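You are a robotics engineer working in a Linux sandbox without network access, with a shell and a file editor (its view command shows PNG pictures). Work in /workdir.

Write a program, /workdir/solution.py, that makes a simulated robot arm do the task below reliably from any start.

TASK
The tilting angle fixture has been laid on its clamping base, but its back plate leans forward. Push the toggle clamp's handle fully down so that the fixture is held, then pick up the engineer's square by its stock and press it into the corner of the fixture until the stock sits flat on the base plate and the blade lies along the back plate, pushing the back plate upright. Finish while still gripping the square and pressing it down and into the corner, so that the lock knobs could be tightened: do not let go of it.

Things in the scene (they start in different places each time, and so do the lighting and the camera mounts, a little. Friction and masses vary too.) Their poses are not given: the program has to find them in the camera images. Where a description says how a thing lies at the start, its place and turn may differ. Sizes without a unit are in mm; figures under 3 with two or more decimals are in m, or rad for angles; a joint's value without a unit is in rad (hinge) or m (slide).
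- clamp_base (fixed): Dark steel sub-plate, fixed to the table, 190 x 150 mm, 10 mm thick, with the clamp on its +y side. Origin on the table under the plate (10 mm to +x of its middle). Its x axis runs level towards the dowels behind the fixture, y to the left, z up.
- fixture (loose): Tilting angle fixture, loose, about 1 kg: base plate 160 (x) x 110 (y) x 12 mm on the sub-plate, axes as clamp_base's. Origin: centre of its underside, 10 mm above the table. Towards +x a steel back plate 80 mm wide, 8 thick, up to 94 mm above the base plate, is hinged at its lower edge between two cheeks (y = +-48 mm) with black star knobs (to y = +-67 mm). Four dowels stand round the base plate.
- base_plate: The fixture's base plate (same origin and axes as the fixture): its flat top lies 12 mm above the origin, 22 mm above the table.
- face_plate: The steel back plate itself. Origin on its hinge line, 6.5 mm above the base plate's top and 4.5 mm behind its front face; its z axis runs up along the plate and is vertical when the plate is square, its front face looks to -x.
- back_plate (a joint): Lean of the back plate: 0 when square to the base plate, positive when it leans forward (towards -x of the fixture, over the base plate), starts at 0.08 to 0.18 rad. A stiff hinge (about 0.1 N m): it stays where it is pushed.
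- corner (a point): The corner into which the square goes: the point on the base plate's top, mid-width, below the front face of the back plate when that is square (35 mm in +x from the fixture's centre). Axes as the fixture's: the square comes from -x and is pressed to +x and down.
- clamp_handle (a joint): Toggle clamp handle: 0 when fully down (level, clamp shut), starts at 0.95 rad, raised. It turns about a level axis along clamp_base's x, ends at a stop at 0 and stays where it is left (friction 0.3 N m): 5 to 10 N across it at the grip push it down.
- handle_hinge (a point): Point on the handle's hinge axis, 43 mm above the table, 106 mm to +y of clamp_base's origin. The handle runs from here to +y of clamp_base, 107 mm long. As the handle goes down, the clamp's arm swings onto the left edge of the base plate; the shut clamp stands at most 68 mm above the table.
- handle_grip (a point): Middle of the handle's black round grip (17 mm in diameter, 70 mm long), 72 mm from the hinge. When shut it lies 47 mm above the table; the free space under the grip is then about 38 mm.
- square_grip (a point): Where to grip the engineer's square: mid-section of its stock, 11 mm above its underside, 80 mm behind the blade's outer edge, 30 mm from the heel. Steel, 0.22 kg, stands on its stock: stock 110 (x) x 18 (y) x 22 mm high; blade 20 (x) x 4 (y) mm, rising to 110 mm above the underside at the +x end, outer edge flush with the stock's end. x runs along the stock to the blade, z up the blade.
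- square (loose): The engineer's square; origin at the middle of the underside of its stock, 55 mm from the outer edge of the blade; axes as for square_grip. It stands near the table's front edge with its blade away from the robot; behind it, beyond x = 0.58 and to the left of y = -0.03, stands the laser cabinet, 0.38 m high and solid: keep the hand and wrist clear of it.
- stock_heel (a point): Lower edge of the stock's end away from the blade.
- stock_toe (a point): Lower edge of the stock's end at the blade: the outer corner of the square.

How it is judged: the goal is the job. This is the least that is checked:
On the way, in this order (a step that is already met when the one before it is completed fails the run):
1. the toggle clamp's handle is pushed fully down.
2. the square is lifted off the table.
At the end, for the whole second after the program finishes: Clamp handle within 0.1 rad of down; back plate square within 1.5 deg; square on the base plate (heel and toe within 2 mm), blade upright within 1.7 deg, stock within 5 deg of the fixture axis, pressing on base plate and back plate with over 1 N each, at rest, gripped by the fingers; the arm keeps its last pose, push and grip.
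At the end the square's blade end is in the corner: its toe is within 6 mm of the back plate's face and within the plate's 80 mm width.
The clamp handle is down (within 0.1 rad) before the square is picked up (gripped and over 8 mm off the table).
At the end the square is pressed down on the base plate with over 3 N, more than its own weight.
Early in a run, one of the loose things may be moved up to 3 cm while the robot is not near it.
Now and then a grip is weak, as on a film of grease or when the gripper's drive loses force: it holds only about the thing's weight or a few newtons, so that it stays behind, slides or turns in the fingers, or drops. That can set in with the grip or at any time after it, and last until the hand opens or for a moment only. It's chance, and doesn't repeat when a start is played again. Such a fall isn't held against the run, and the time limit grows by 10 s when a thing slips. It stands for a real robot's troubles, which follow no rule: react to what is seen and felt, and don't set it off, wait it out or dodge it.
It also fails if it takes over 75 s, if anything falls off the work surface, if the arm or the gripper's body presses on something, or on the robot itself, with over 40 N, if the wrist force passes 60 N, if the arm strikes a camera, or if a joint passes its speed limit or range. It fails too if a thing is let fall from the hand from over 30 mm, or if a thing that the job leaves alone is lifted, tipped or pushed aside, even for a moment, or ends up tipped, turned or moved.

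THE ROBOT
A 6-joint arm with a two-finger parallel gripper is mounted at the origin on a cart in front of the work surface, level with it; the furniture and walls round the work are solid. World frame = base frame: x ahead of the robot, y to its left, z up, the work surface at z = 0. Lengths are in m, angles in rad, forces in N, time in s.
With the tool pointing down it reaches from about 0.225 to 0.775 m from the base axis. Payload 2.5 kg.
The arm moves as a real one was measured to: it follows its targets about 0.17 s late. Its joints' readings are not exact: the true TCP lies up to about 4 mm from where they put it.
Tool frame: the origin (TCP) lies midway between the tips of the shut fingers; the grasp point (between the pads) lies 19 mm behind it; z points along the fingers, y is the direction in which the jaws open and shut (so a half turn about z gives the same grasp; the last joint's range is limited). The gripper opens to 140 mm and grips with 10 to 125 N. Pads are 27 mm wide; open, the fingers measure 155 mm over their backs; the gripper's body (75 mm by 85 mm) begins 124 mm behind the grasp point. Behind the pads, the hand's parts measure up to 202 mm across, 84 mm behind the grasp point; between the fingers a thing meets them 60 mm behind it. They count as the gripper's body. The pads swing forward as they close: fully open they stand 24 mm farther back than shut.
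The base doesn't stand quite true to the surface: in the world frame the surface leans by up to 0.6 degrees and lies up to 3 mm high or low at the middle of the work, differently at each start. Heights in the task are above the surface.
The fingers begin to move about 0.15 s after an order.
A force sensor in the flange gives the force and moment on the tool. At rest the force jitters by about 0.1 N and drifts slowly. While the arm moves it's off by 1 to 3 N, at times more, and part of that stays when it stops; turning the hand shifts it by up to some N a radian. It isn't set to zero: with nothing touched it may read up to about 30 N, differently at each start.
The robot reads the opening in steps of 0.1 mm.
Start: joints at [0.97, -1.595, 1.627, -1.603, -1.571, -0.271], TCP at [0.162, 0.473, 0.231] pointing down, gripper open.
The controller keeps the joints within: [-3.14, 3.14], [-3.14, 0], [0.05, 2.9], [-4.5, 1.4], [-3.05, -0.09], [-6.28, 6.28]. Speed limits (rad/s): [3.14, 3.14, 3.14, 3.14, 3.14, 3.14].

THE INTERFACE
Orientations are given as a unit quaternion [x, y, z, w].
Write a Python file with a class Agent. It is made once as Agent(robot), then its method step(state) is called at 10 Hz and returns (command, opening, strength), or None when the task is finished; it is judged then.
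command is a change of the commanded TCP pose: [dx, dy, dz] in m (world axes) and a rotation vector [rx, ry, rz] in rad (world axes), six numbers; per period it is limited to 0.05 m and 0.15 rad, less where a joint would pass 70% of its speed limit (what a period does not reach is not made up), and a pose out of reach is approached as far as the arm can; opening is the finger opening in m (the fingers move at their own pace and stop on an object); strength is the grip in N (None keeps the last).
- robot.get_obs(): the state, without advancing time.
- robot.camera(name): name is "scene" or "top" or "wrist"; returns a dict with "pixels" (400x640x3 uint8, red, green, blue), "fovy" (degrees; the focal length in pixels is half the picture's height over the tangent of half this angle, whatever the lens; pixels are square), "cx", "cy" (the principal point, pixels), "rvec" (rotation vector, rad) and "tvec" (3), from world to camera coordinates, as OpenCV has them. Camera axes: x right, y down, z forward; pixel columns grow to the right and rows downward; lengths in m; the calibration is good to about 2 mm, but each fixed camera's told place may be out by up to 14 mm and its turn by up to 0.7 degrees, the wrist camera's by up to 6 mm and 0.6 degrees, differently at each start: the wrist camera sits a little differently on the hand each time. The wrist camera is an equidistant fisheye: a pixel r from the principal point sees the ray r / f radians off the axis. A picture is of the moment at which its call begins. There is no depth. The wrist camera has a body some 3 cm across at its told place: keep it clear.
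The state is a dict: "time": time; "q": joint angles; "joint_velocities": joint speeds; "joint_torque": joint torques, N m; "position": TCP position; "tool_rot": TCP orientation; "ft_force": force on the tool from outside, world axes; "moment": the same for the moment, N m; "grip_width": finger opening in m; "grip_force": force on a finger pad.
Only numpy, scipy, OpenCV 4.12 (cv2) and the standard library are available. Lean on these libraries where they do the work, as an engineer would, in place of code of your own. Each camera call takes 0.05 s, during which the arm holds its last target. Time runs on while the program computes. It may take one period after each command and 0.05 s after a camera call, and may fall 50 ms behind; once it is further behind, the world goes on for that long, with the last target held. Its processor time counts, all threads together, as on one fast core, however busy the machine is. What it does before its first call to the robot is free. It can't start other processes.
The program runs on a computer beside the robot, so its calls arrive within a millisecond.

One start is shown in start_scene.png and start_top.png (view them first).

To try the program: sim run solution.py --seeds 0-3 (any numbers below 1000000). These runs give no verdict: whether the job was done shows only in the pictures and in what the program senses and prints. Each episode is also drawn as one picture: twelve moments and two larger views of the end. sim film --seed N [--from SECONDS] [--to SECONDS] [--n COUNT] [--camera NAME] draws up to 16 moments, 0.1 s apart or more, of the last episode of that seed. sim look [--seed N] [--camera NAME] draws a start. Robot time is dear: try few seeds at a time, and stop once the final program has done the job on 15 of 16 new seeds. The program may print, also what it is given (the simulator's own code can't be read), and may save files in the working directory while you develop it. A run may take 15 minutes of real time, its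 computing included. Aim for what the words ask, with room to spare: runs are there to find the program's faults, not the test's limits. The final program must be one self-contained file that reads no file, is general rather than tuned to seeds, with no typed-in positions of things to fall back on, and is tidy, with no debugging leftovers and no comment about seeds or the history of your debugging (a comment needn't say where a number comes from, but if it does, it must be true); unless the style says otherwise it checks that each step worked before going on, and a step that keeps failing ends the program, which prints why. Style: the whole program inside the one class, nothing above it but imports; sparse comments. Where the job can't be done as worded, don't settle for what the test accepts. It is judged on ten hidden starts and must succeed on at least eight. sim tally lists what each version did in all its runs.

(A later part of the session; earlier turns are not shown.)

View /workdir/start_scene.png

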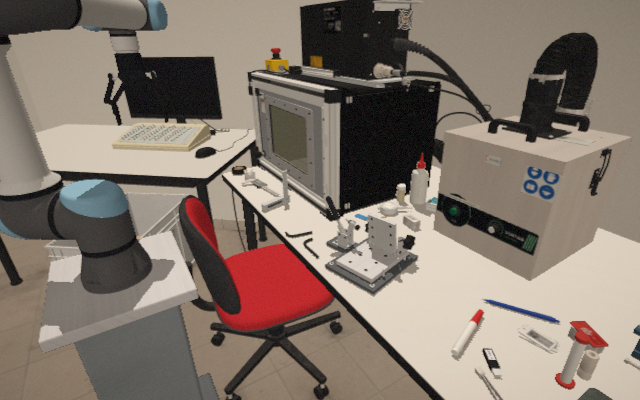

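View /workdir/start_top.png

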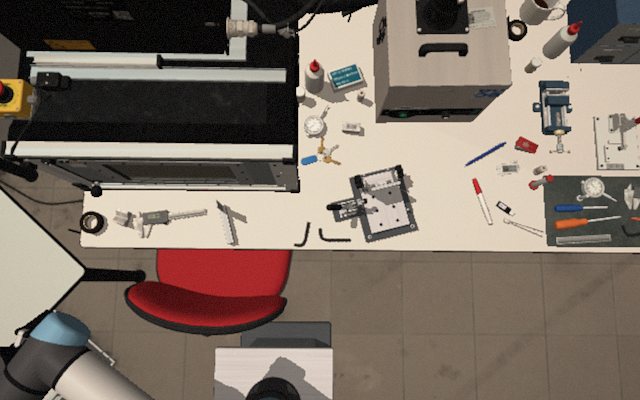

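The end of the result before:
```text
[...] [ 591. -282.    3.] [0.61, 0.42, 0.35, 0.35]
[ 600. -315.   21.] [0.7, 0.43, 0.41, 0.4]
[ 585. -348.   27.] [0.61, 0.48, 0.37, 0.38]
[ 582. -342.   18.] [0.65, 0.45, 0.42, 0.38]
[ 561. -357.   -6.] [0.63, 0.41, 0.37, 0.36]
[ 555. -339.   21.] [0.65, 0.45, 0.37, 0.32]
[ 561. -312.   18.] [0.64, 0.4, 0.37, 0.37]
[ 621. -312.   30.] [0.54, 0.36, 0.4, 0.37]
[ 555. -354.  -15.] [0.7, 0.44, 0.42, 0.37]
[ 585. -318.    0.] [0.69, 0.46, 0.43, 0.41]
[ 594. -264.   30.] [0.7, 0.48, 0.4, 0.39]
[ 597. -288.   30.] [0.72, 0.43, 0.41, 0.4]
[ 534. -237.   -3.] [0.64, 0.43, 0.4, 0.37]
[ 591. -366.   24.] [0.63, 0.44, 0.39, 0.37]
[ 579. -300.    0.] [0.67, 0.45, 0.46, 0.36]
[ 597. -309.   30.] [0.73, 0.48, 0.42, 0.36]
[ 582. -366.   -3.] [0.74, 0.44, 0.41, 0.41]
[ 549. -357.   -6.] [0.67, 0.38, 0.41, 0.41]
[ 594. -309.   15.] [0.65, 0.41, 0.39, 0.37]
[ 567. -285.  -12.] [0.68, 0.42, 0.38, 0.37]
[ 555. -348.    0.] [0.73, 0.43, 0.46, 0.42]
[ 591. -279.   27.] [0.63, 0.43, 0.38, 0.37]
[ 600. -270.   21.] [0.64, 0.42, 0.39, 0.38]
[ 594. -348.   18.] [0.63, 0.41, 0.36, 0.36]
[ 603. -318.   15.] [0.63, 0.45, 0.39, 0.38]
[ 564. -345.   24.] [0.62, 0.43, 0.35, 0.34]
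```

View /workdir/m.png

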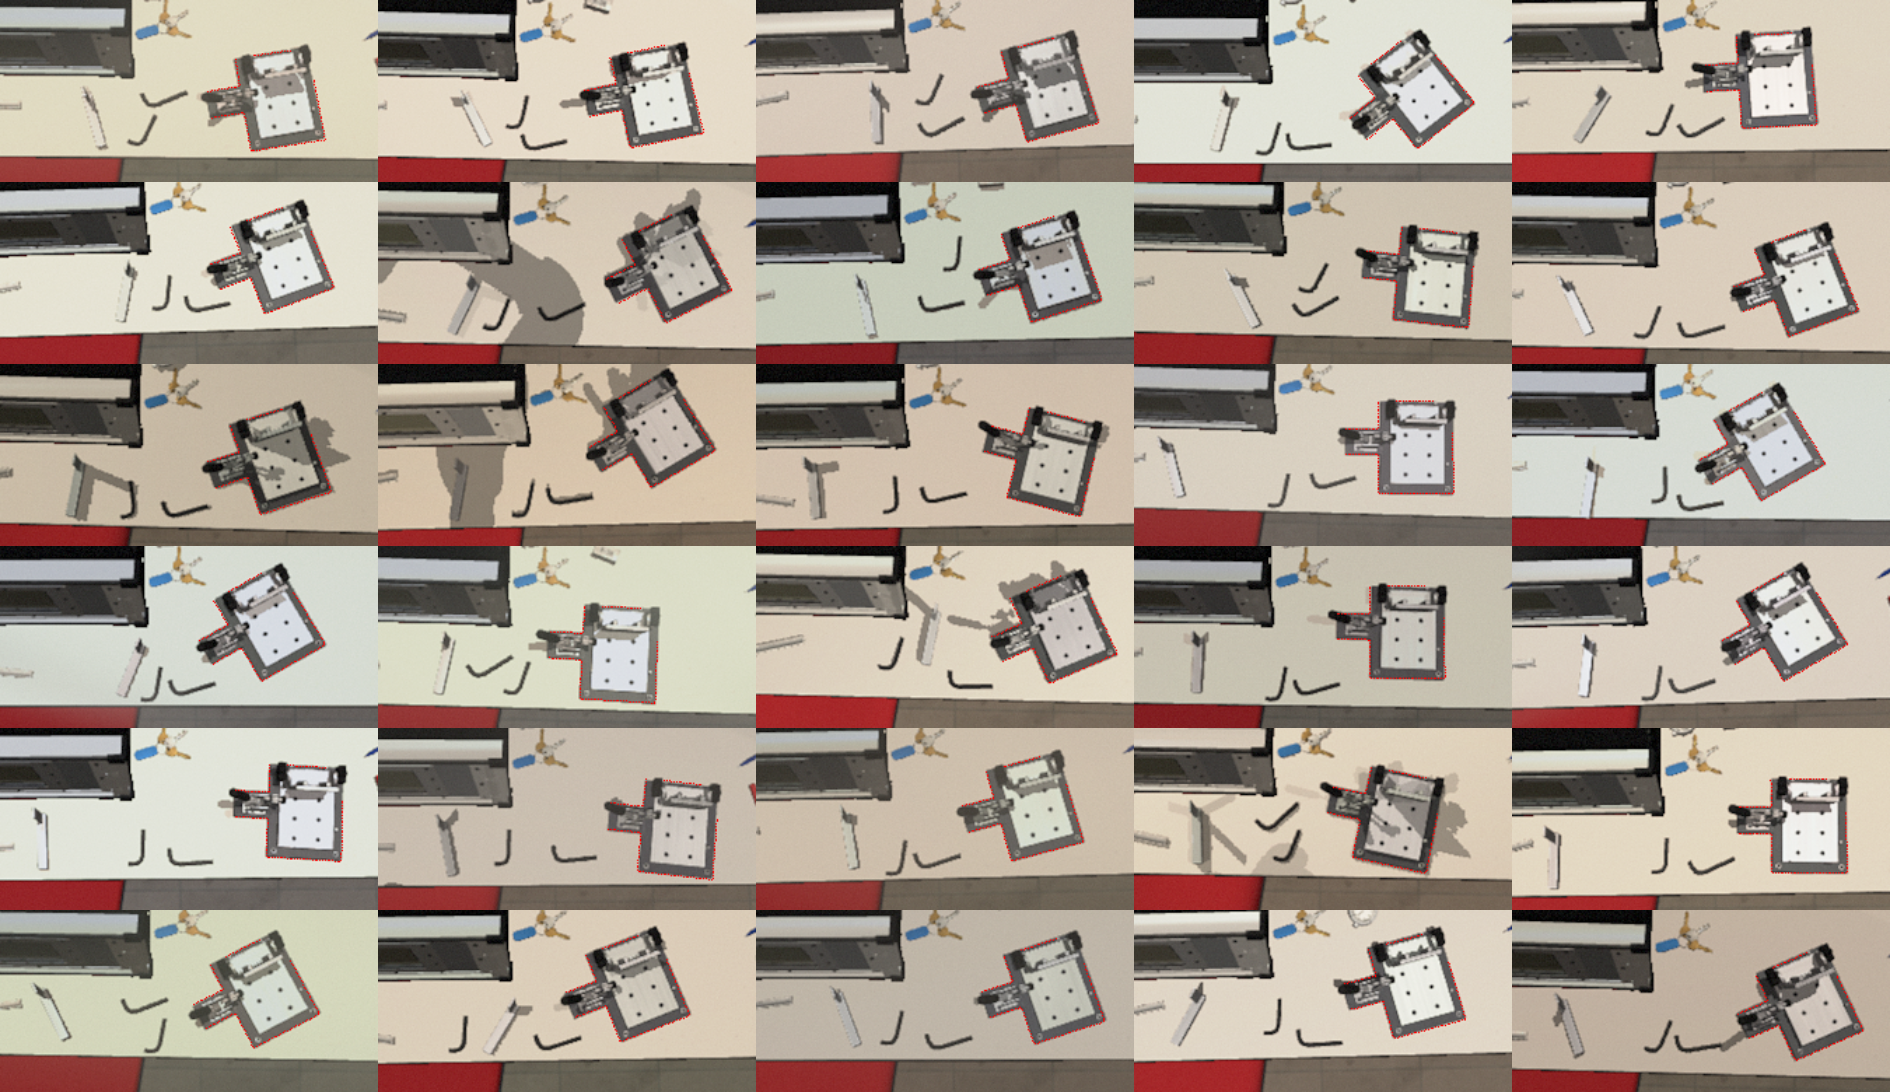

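```bash
cd /workdir; for s in 106 111 116 117 123; do sim run dev.py --seeds $s; done
```

```bash
cd /workdir; sed -n 1,345p solution.py; awk 'length>125' solution.py
```

```text
seed 106: ran (39.76 s, 0.76 s of it while the program computed)
  peaks (forces smoothed over 0.04 s; joint_speed as a share of its limit): {'wrist_N': 27.6, 'joint_speed': 0.51}
  printed:
    5.3 mount [0.0002 0.0004 0.    ] 0.4382
    5.3 clamp [ 593.8 -383.6    0.2    0.     0.    26.3] 0.6933
    12.5 handle True -0.002 [-5.1277  4.7279 26.2088]
    14.7 fixture [ 590.3 -386.1    7.     0.     0.    25.9] 0.824 [-4.2 -0.7  8.8  0.   0.  -0.4]
    16.9 survey [514.1  25.   -0.1   0.    0.  -23.3] 0.4358
    19.7 square [511.4  24.    1.9   0.    0.  -24.5] 0.4412 0.4064
    23.4 touch True 0.0014
    24.5 grip 0.0145 61.2247 [-0.1 -0.8 -2.2  0.   0.   0. ] 0.4633
    25.3 check [ 0.3  0.1 -0.8 -0.  -0.1 -0. ] 0.5057 0.5095 0.0145 60.7564
    29.1 check [ 0.4  0.2 -0.9 -0.  -0.1 -0. ] 0.4909 0.4841 0.0145 60.7525
    31.5 down True 0.0033
    32.6 level 10 0.0145 -0.0003 [-46.3   0.3  13.7   0.   -0.7  -0. ]
    38.4 seated [-8.4309 -3.1488 13.5968] 0.021 -0.0007 0.0003
    Done: the clamp is shut and the square is pressed into the corner.
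    dump 39165
seed 106 drawn, picture: /workdir/pics/film_18_106.png
1 run
seed 111: ran (38.81 s, 0.61 s of it while the program computed)
  peaks (forces smoothed over 0.04 s; joint_speed as a share of its limit): {'wrist_N': 24.96, 'joint_speed': 0.45}
  printed:
    5.2 mount [-0.002   0.0011  0.    ] 0.7709
    5.2 clamp [ 616.8 -309.6    3.5    0.     0.    29.7] 0.708
    12.2 handle True -0.0017 [-6.9287  5.1325 24.1009]
    14.4 fixture [ 613.  -311.7   10.7    0.     0.    29.5] 0.8401 [-4.3  0.   9.   0.   0.  -0.2]
    16.4 survey [460.   95.5   0.2   0.    0.   -9.2] 0.5904
    19.3 square [459.6  94.4   1.3   0.    0.   -9.5] 0.5521 0.5667
    22.8 touch True 0.0025
    23.9 grip 0.0146 60.5546 [ 0.2  0.2 -2.2  0.  -0.3  0. ] 0.548
    24.8 check [-0.  0.  0. -0.  0.  0.] 0.5514 0.5517 0.0146 60.028
    28.5 check [-0.   0.5 -1.8 -0.   1.   0. ] 0.4426 0.4402 0.0146 60.0173
    30.8 down True 0.004
    31.8 level 9 0.0009 -0.0002 [-46.2   0.3  14.7  -0.   -0.3   0. ]
    37.5 seated [-7.5712 -3.1586 13.6974] 0.0212 -0.001 -0.0
    Done: the clamp is shut and the square is pressed into the corner.
    dump 49977
seed 111 drawn, picture: /workdir/pics/film_19_111.png
1 run
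seed 116: ran (36.92 s, 0.72 s of it while the program computed)
  peaks (forces smoothed over 0.04 s; joint_speed as a share of its limit): {'wrist_N': 23.49, 'joint_speed': 0.38}
  printed:
    4.7 mount [ 0.0057 -0.0027  0.    ] 0.7628
    4.7 clamp [ 542.  -276.2   -1.     0.     0.    -3. ] 0.6638
    10.9 handle True 0.0029 [-8.2123 -0.2966 22.8101]
    13.1 fixture [ 537.6 -276.6   13.     0.     0.    -2.7] 0.8293 [-4.4 -0.7 11.1  0.   0.   0.3]
    14.5 survey [507.5  89.1   1.9   0.    0.  -10.4] 0.5284
    17.5 square [504.9  87.    3.9   0.    0.  -10.6] 0.4406 0.4072
    21.1 touch True 0.0015
    22.2 grip 0.0145 61.1121 [-2.3 -0.5  1.8  0.  -0.6 -0. ] 0.3287
    23.1 check [ 0.4 -0.1 -1.9 -0.  -0.2  0. ] 0.3387 0.3401 0.0145 60.5788
    25.9 check [ 2.9 -0.  -2.3 -0.  -1.6  0. ] 0.4168 0.4199 0.0145 60.5704
    28.9 down True 0.0001
    29.7 level 7 0.0088 -0.0001 [-46.2   0.2  10.9  -0.    0.   -0. ]
    35.6 seated [-8.5955  0.9683 13.766 ] 0.048 -0.0005 0.0002
    Done: the clamp is shut and the square is pressed into the corner.
    dump 57208
seed 116 drawn, picture: /workdir/pics/film_20_116.png
1 run
seed 117: ran (38.45 s, 1.2 s of it while the program computed)
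  peaks (forces smoothed over 0.04 s; joint_speed as a share of its limit): {'wrist_N': 25.79, 'joint_speed': 0.53}
  printed:
    5.2 mount [0.0041 0.0012 0.    ] 0.6837
    5.2 clamp [ 580.7 -371.7   -5.9    0.     0.    23.7] 0.6833
    11.1 handle True 0.0052 [-3.1271 -2.6813 24.9888]
    13.3 fixture [ 577.4 -375.3    7.4    0.     0.    23.4] 0.8468 [-4.4 -1.9  8.1  0.   0.  -0.4]
    15.4 survey [ 542.5 -120.9   -2.3    0.     0.   -14.4] 0.2587
    17.5 survey [ 533.1 -134.1    0.4    0.     0.   -10. ] 0.4912
    20.5 square [ 533.5 -134.5   -0.3    0.     0.   -10.4] 0.5285 0.5226
    23.8 touch True 0.0041
    24.9 grip 0.0145 61.1665 [ 0.9 -0.4  2.3  0.  -0.1  0. ] 0.4231
    25.7 check [-0.  0.  0. -0.  0. -0.] 0.4048 0.4049 0.0145 60.6487
    28.4 check [ 0.9  0.5 -4.5 -0.  -0.1 -0. ] 0.4279 0.4572 0.0145 60.6372
    30.8 down True 0.0032
    31.6 level 7 0.0087 -0.0001 [-46.    0.2  13.9  -0.   -0.1   0. ]
    37.1 seated [-8.4791 -2.6969 13.7209] 0.0269 -0.0012 0.0002
    Done: the clamp is shut and the square is pressed into the corner.
    dump 8485
seed 117 drawn, picture: /workdir/pics/film_21_117.png
1 run
seed 123: ran (37.33 s, 0.62 s of it while the program computed)
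  peaks (forces smoothed over 0.04 s; joint_speed as a share of its limit): {'wrist_N': 27.27, 'joint_speed': 0.34}
  printed:
    4.7 mount [-0.0019 -0.0007  0.    ] 0.5851
    4.7 clamp [ 548.3 -307.7    2.2    0.     0.   -10.7] 0.6427
    11.6 handle True -0.0008 [-7.1065  4.6267 26.4784]
    13.8 fixture [ 544.1 -306.4   11.1    0.     0.   -10.9] 0.8372 [-4.3  0.5  9.7  0.   0.  -0.2]
    15.2 survey [511.2  93.7   3.    0.    0.    2.8] 0.584
    18.1 square [510.1  92.4   4.8   0.    0.    2.5] 0.5377 0.5103
    21.7 touch True 0.0015
    22.8 grip 0.0145 61.0788 [ 0.2 -0.4  2.   0.   0.1  0. ] 0.4145
    23.7 check [-0.5  0.1 -1.6 -0.  -0.   0. ] 0.4816 0.4748 0.0145 60.5807
    26.7 check [-1.3 -0.2  2.8 -0.   0.2  0. ] 0.4852 0.4803 0.0145 60.5906
    29.4 down True 0.0018
    30.2 level 7 0.0045 -0.0001 [-46.2   0.2  12.7  -0.    0.   -0. ]
    36.0 seated [-8.3976  2.2325 13.4455] 0.0314 0.0001 0.0
    Done: the clamp is shut and the square is pressed into the corner.
    dump 49504
seed 123 drawn, picture: /workdir/pics/film_22_123.png
1 run
```

```text
from collections import deque
from itertools import product

import cv2
import numpy as np
from scipy.interpolate import PchipInterpolator
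from scipy.optimize import differential_evolution
from scipy.spatial.transform import Rotation


class Agent:
    """Shuts the toggle clamp, then presses the engineer's square into the fixture's corner.

    The job is one generator that yields a tool pose (4x4) per control period.
    """

    class Failure(Exception):
        """The job cannot go on."""

    class Slip(Exception):
        """The square is not held as it should be and has to be gripped anew."""

    UP = np.array([0.0, 0.0, 1.0])
    CABINET_X, CABINET_Y = 0.58, -0.03
    YAWS = np.radians(np.arange(-75, 76, 3))
    LEAN = 0.25          # the hand leans back, which keeps its camera clear of the cabinet
    GRIP_X = 0.007       # the stock is gripped at the balance point, so its weight does not turn it
    TIP_GAP = 0.0045     # fingertips above the stock's underside
    STRADDLE = 0.036     # opening that takes in the stock and spares the things next to it
    SENSOR_ARM = 0.344   # from the TCP back to the point that moments are taken about
    SEATED_X = -0.02     # the square's origin in the fixture's frame when its toe is in the corner
    PRESS_DOWN, PRESS_IN = 15.0, 8.0

    def __init__(self, robot):
        self.robot = robot
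        self.build_models()
        self.opening, self.strength = 0.0, 60.0
        self.wrenches = deque(maxlen=3)
        self.zero = np.zeros(6)
        self.mount = np.eye(4)
        self.state = self.target = self.sight_line = None
        self.clamp = self.fixture = self.held = self.held_seen = None
        self.program = self.run()

    def step(self, state):
        self.state = state
        self.wrenches.append(np.r_[state["ft_force"], state["moment"]])
        if self.target is None:
            self.target = self.tool_pose(state)
        try:
            pose = next(self.program)
        except StopIteration:
            return None
        except self.Failure as reason:
            print("Giving up:", reason)
            return None
        turn = Rotation.from_matrix(pose[:3, :3] @ self.target[:3, :3].T).as_rotvec()
        command = np.r_[pose[:3, 3] - self.target[:3, 3], turn]
        self.target = pose
        return command, self.opening, self.strength

    # ---------------------------------------------------------------- the job

    def run(self):
        self.clamp = self.scan(self.look("top"), self.sub_plate, 0.01, (0.3, -0.6), (0.75, 0.3), 1)[0]
        yield from self.move(self.before_cabinet(0, 0.19), self.clamp_view(), speed=0.4)
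        yield from self.calibrate_camera()
        for _ in range(3):
            self.find_clamp()
            if (yield from self.shut_clamp()):
                break
        else:
            raise self.Failure("the clamp's handle does not go down to its stop")
        self.find_fixture()
        square = None
        for _ in range(6):
            if square is None:
                square = yield from self.find_square()
            try:
                yield from self.pick_up(square)
                yield from self.carry(square)
                yield from self.level()
                yield from self.seat()
                print("Done: the clamp is shut and the square is pressed into the corner.")
                return
            except self.Slip as reason:
                print("Gripping anew:", reason)
                square = yield from self.let_go()
        raise self.Failure("the square keeps slipping in the fingers")

    def before_cabinet(self, left_of_corner, height):
        return self.hand(np.eye(4), self.CABINET_X - 0.16, self.CABINET_Y + left_of_corner, height)

    def clamp_view(self):
        return self.hand(self.clamp, -0.11, 0.02, 0.16)

    def calibrate_camera(self):
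        """Finds how far the wrist camera sits from its told place, from where it sees the shut fingertips."""
        views = [self.look(in_hand=True)]
        yield from self.move(self.hand(self.clamp, -0.08, 0.05, 0.16))
        views.append(self.look(in_hand=True))
        eye = np.linalg.inv(views[0]["extrinsic"])[:3, 3]
        self.sight_line = (eye - (0.0135, 0, 0)) / eye[2]
        self.mount, match = self.fit(views, self.tips, np.eye(4), (0.011, 0.011, 0, 0, 0, 0))
        if match < 0.3:
            raise self.Failure("the wrist camera does not see the fingertips")

    def find_clamp(self):
        view = self.look()
        guesses = self.scan(view, self.sub_plate, 0.01, self.clamp[:2, 3] - 0.05, self.clamp[:2, 3] + 0.05, 2)
        self.clamp, match = self.best_fit([view], self.sub_plate, guesses, (0.007, 0.007, 0.014, 0, 0, 0.05), 25)
        if match < 0.35:
            raise self.Failure("the clamping base is not found")

    def shut_clamp(self):
        """Leads the handle round its arc with the shut fingertips; true if it met its stop when level."""
        def on_handle(angle):
            cos, sin = np.cos(angle), np.sin(angle)
            return self.clamp @ self.frame(0, 0.1 + 0.068 * cos - 0.0125 * sin, 0.0435 + 0.068 * sin + 0.0125 * cos,
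                                           roll=np.pi + 0.25)

        yield from self.move(self.shifted(on_handle(1.2), 0.04 * self.UP), on_handle(1.2))
        self.tare()
        stopped = False
        for pose in self.move(*map(on_handle, np.linspace(1.1, 0.22, 8)), speed=0.06, settle=1):
            if np.linalg.norm(self.force()) > 25:
                break
            yield pose
        else:
            stopped = yield from self.advance(self.clamp[:3, :3] @ (0, 0.2, -0.98), 0.028, 0.006, 16)
            yield from self.wait(3)
        above_level = self.state["position"][2] - on_handle(0)[2, 3]
        yield from self.move(self.shifted(self.target, 0.08 * self.UP), self.clamp_view())
        if not stopped or abs(above_level) > 0.011:
            return False
        # The stop's height is known, so what is left over is the camera's error along its line of sight.
        self.mount[:3, 3] += above_level * self.sight_line
        self.clamp[2, 3] += above_level
        return True

    def find_fixture(self):
        view = self.look()
        guesses = [self.clamp @ self.frame(-0.005, 0, 0.01)]
        guesses += self.scan(view, self.plate_outline, self.clamp[2, 3] + 0.022,
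                             self.clamp[:2, 3] - 0.04, self.clamp[:2, 3] + 0.04, 2)
        self.fixture, match = self.best_fit([view], self.base_plate, guesses, (0.007, 0.007, 0.008, 0, 0, 0.05), 30)
        if match < 0.35:
            raise self.Failure("the fixture is not found on its base")

    def find_square(self):
        """Searches the bench for the standing square, measures it from close by and straddles its stock."""
        views = [self.look()]
        for left_of_corner in (-0.06, 0.12):
            yield from self.move(self.before_cabinet(left_of_corner, 0.15), speed=0.35)
            views.append(self.look())
            square, match = self.search_square(views)
            if match > 0.33:
                break
        if match < 0.27:
            raise self.Failure("the square is not found standing on the bench or the fixture")
        self.opening = self.STRADDLE
        yield from self.move(self.hand(square, -0.055, 0, 0.135), self.hand(square, -0.05, 0, 0.06))
        views = [views[-1], self.look()]
        square, match = self.fit(views, self.square, square, (0.008, 0.007, 0.002, 0, 0, 0.08), 60)
        yield from self.move(self.hand(square, self.GRIP_X, 0, 0.045), self.hand(square, self.GRIP_X, 0, 0.02), settle=0)
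        return square

    def search_square(self, views):
        """Best standing pose in the last two views. Many things look like a stock, so the blade must show too."""
        views, guesses = views[-2:], []
        for view in views:
            guesses += self.scan(view, self.stock_top, self.clamp[2, 3] + 0.022, (0.4, -0.4), (0.63, 0.35), 14)
            centre = (self.fixture @ (-0.04, 0, 0, 1))[:2]
            guesses += self.scan(view, self.stock_top, self.fixture[2, 3] + 0.034, centre - 0.05, centre + 0.05, 4)
        poses = [self.fit(views, self.square, guess, (0.012, 0.005, 0.002, 0, 0, 0.06), 7)[0] for guess in guesses]
        return max(((pose, self.square_match(views, pose)) for pose in poses), key=lambda found: found[1])

    def square_match(self, views, pose):
        return np.sqrt(np.prod([max(self.matcher(views, part, pose)(pose[None])[0], 0) for part in (self.stock, self.blade)]))

    def pick_up(self, square):
        """Feels for the surface with the fingertips, grips just above it and tries the grip with a short lift."""
        yield from self.move(self.hand(square, self.GRIP_X, 0, 0.011), speed=0.1)
        self.held_seen = None
        self.tare()
        touched = yield from self.advance(-self.UP, 0.02, 0.005, 3)
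        touch = self.state["position"][2]
        yield from self.rise_to(touch + self.TIP_GAP + 0.001, settle=0)
        if not touched or touch > square[2, 3] + 0.009:
            raise self.Slip("the fingers did not get down beside the stock")
        for self.opening in (0.028, 0.022, 0.016, 0.0):
            yield self.target
        yield from self.wait(4)
        if self.fingers_empty() or self.state["grip_width"] > 0.019:
            raise self.Slip("the fingers have not closed on the stock's sides")
        self.held = np.linalg.inv(self.hand(np.eye(4), self.GRIP_X, 0, self.TIP_GAP + 0.0135 * np.sin(self.LEAN)))
        self.held_seen, match = self.fit([self.look(in_hand=True)], self.square_in_hand, self.held,
                                         (0.008, 0.001, 0.004, 0, 0.01, 0), 30)
        self.held = self.held @ self.frame(x=(np.linalg.inv(self.held) @ self.held_seen)[0, 3])
        self.check_fingers()
        yield from self.move(self.shifted(self.target, 0.012 * self.UP), speed=0.08, settle=3)
        try:
            self.check_grip(0.004)
        except self.Slip:
            self.tare()
            yield from self.advance(-self.UP, 0.012, 0.01, 4)
            raise

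    def carry(self, origin):
        """Brings the square over the clamp and sets it on the base plate, short of the leaning back plate."""
        start = self.target @ self.held
        spot = self.fixture @ self.frame(self.SEATED_X - 0.026, 0, 0.012)
        route = [self.shifted(spot, 0.025 * self.UP)]
        if abs(self.square_in_fixture()[1]) > 0.03:
            over = self.shifted(spot, 0.068 * self.UP)
            beside = over @ self.frame(-0.008, 0.09)
            lifted = start.copy()
            lifted[0, 3], lifted[2, 3] = min(start[0, 3], self.CABINET_X - 0.08), over[2, 3]
            past_cabinet = lifted.copy()
            past_cabinet[0, 3] = min(lifted[0, 3], beside[0, 3])
            past_cabinet[1, 3] = max(beside[1, 3], min(lifted[1, 3], self.CABINET_Y - 0.09))
            route = [lifted, past_cabinet, beside, over] + route
        try:
            for pose in self.move(*[place @ np.linalg.inv(self.held) for place in route], speed=0.32, settle=3):
                if abs(self.target[1, 3] - start[1, 3]) < 0.025 and self.grip_is_weak():
                    spot = origin
                    raise self.Slip("the grip has lost its force")
                yield pose
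            self.check_grip(0.007)
        except self.Slip:
            if not self.fingers_empty():
                yield from self.set_down(spot)
            raise
        if not (yield from self.set_down(spot)):
            raise self.Slip("the square did not meet the base plate")

    def set_down(self, spot):
        upright = spot @ np.linalg.inv(self.held)
        yield from self.move(self.shifted(upright, 0.011 * self.UP), speed=0.1)
        self.tare()
        return (yield from self.advance(-self.UP, 0.022, 0.006, 3))

    def level(self):
        """Presses the stock down and rocks it until the load is off both heel and toe."""
        height = self.square_in_fixture()[2]
        yield self.shifted(self.target, 0.0006 * self.UP)
        steady = 0
        for _ in range(50):
            load = self.load_centre()
            rock = -0.0015 * np.sign(load) if abs(load) > 0.03 else 0.0
            steady = steady + 1 if rock == 0 and self.force()[2] > 0.75 * self.PRESS_DOWN else 0
            if steady == 3:
                return
            if self.square_in_fixture()[2] < height - 0.002 - 0.055 * abs(self.square_pitch()):
                break
            yield self.yielded(self.PRESS_DOWN * self.UP) @ self.held @ self.frame(pitch=rock) @ np.linalg.inv(self.held)
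        raise self.Slip("the stock does not bear flat on the base plate")

    def seat(self):
        """Pushes the back plate upright with the stock just clear of the base, then presses down and in."""
        ahead = self.fixture[:3, 0]
        height = self.square_in_fixture()[2]
        yield from self.rise_to(self.state["position"][2] + 0.001, settle=3)
        self.tare()
        if not (yield from self.advance(ahead, self.SEATED_X - 0.005 - self.square_in_fixture()[0], 0.014, 4.5)):
            yield from self.advance(ahead, 0.011, 0.004, 4)
        wanted = self.PRESS_DOWN * self.UP - self.PRESS_IN * ahead
        steady = 0
        for _ in range(45):
            x, _, z = self.square_in_fixture()
            if z < height - 0.002 or x > self.SEATED_X + 0.006:
                raise self.Slip("the fingers slide along the stock")
            steady = steady + 1 if np.abs(self.force() - wanted).max() < 2 else 0
            if steady == 3:
                break
            yield self.yielded(wanted)
        else:
            raise self.Slip("the push into the corner does not build up")
        yield from self.wait(5)
        if x < self.SEATED_X - 0.005 or self.load_centre() < -0.045:
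            raise self.Slip("the square is not home in the corner")
        if self.force()[2] < 0.7 * self.PRESS_DOWN or -self.force() @ ahead < 0.6 * self.PRESS_IN:
            raise self.Slip("the push fades while the arm holds still")
        self.check_fingers()

    def let_go(self):
        """Opens the fingers. Returns the pose of the square standing between them, or None if it is not there."""
        in_hand = self.held_seen is not None and not self.fingers_empty() and self.track_square(0.003)[1] > 0.2
        for self.opening in (0.02, 0.02, 0.022, 0.028, self.STRADDLE, self.STRADDLE):
            yield self.target
        if in_hand:
            square = self.tool_pose(self.state) @ self.held
            on_plate = abs(self.square_in_fixture()[1]) < 0.055
            height = self.fixture[2, 3] + 0.012 if on_plate else self.clamp[2, 3]
            return self.frame(*square[:2, 3], height, yaw=np.arctan2(square[1, 0], square[0, 0]))
        yield from self.move(self.target @ self.frame(z=-0.13), self.clamp_view())
        return None

    # ---------------------------------------------------------------- the held square

    def square_in_fixture(self):
        return (np.linalg.inv(self.fixture) @ self.tool_pose(self.state) @ self.held)[:3, 3]

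    def square_pitch(self):
        return -np.arcsin((self.target @ self.held)[2, 0])

    def load_centre(self):
        """How far ahead of the stock's middle the base plate's push acts."""
        tool = self.tool_pose(self.state)
        wrench = np.mean(self.wrenches, axis=0) - self.zero
        lever = (tool @ self.held @ (0, 0, 0.006, 1) - tool @ (0, 0, -self.SENSOR_ARM, 1))[:3]
        moment = wrench[3:] - np.cross(lever, wrench[:3])
        return -moment @ self.fixture[:3, 1] / wrench[2] if wrench[2] > 5 else 0.0

    def fingers_empty(self):
        return self.state["grip_width"] < 0.008

    def grip_is_weak(self):
        return self.state["grip_force"] < 0.7 * self.strength

    def check_fingers(self):
        if self.fingers_empty():
            raise self.Slip("the square has dropped")
        if self.grip_is_weak():
            raise self.Slip("the grip has lost its force")

    def track_square(self, tolerance):
        """Follows the square in the hand with the wrist camera: whether it has moved, and the match."""
        views = [self.look(in_hand=True)]
        near = self.fit(views, self.square_in_hand, self.held_seen, (0.004, 0.001, 0.008, 0, 0.05, 0), 25)
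        far = self.fit(views, self.square_in_hand, self.held_seen, (0.02, 0, 0.018, 0, 0.45, 0), 50)
        pose, match = far if far[1] > near[1] + 0.05 else near
        change = np.linalg.inv(self.held_seen) @ pose
        moved = max(2 * abs(change[0, 3]), abs(change[2, 3]), 0.12 * abs(change[2, 0])) > tolerance
        if moved:
            self.held, self.held_seen = self.held @ change, pose
        return moved, match

    def check_grip(self, tolerance):
        moved, match = self.track_square(tolerance)
        self.check_fingers()
        if moved or match < 0.15:
            raise self.Slip("the square has moved in the fingers")

    # ---------------------------------------------------------------- motion and touch
        return np.sqrt(np.prod([max(self.matcher(views, part, pose)(pose[None])[0], 0) for part in (self.stock, self.blade)]))
```

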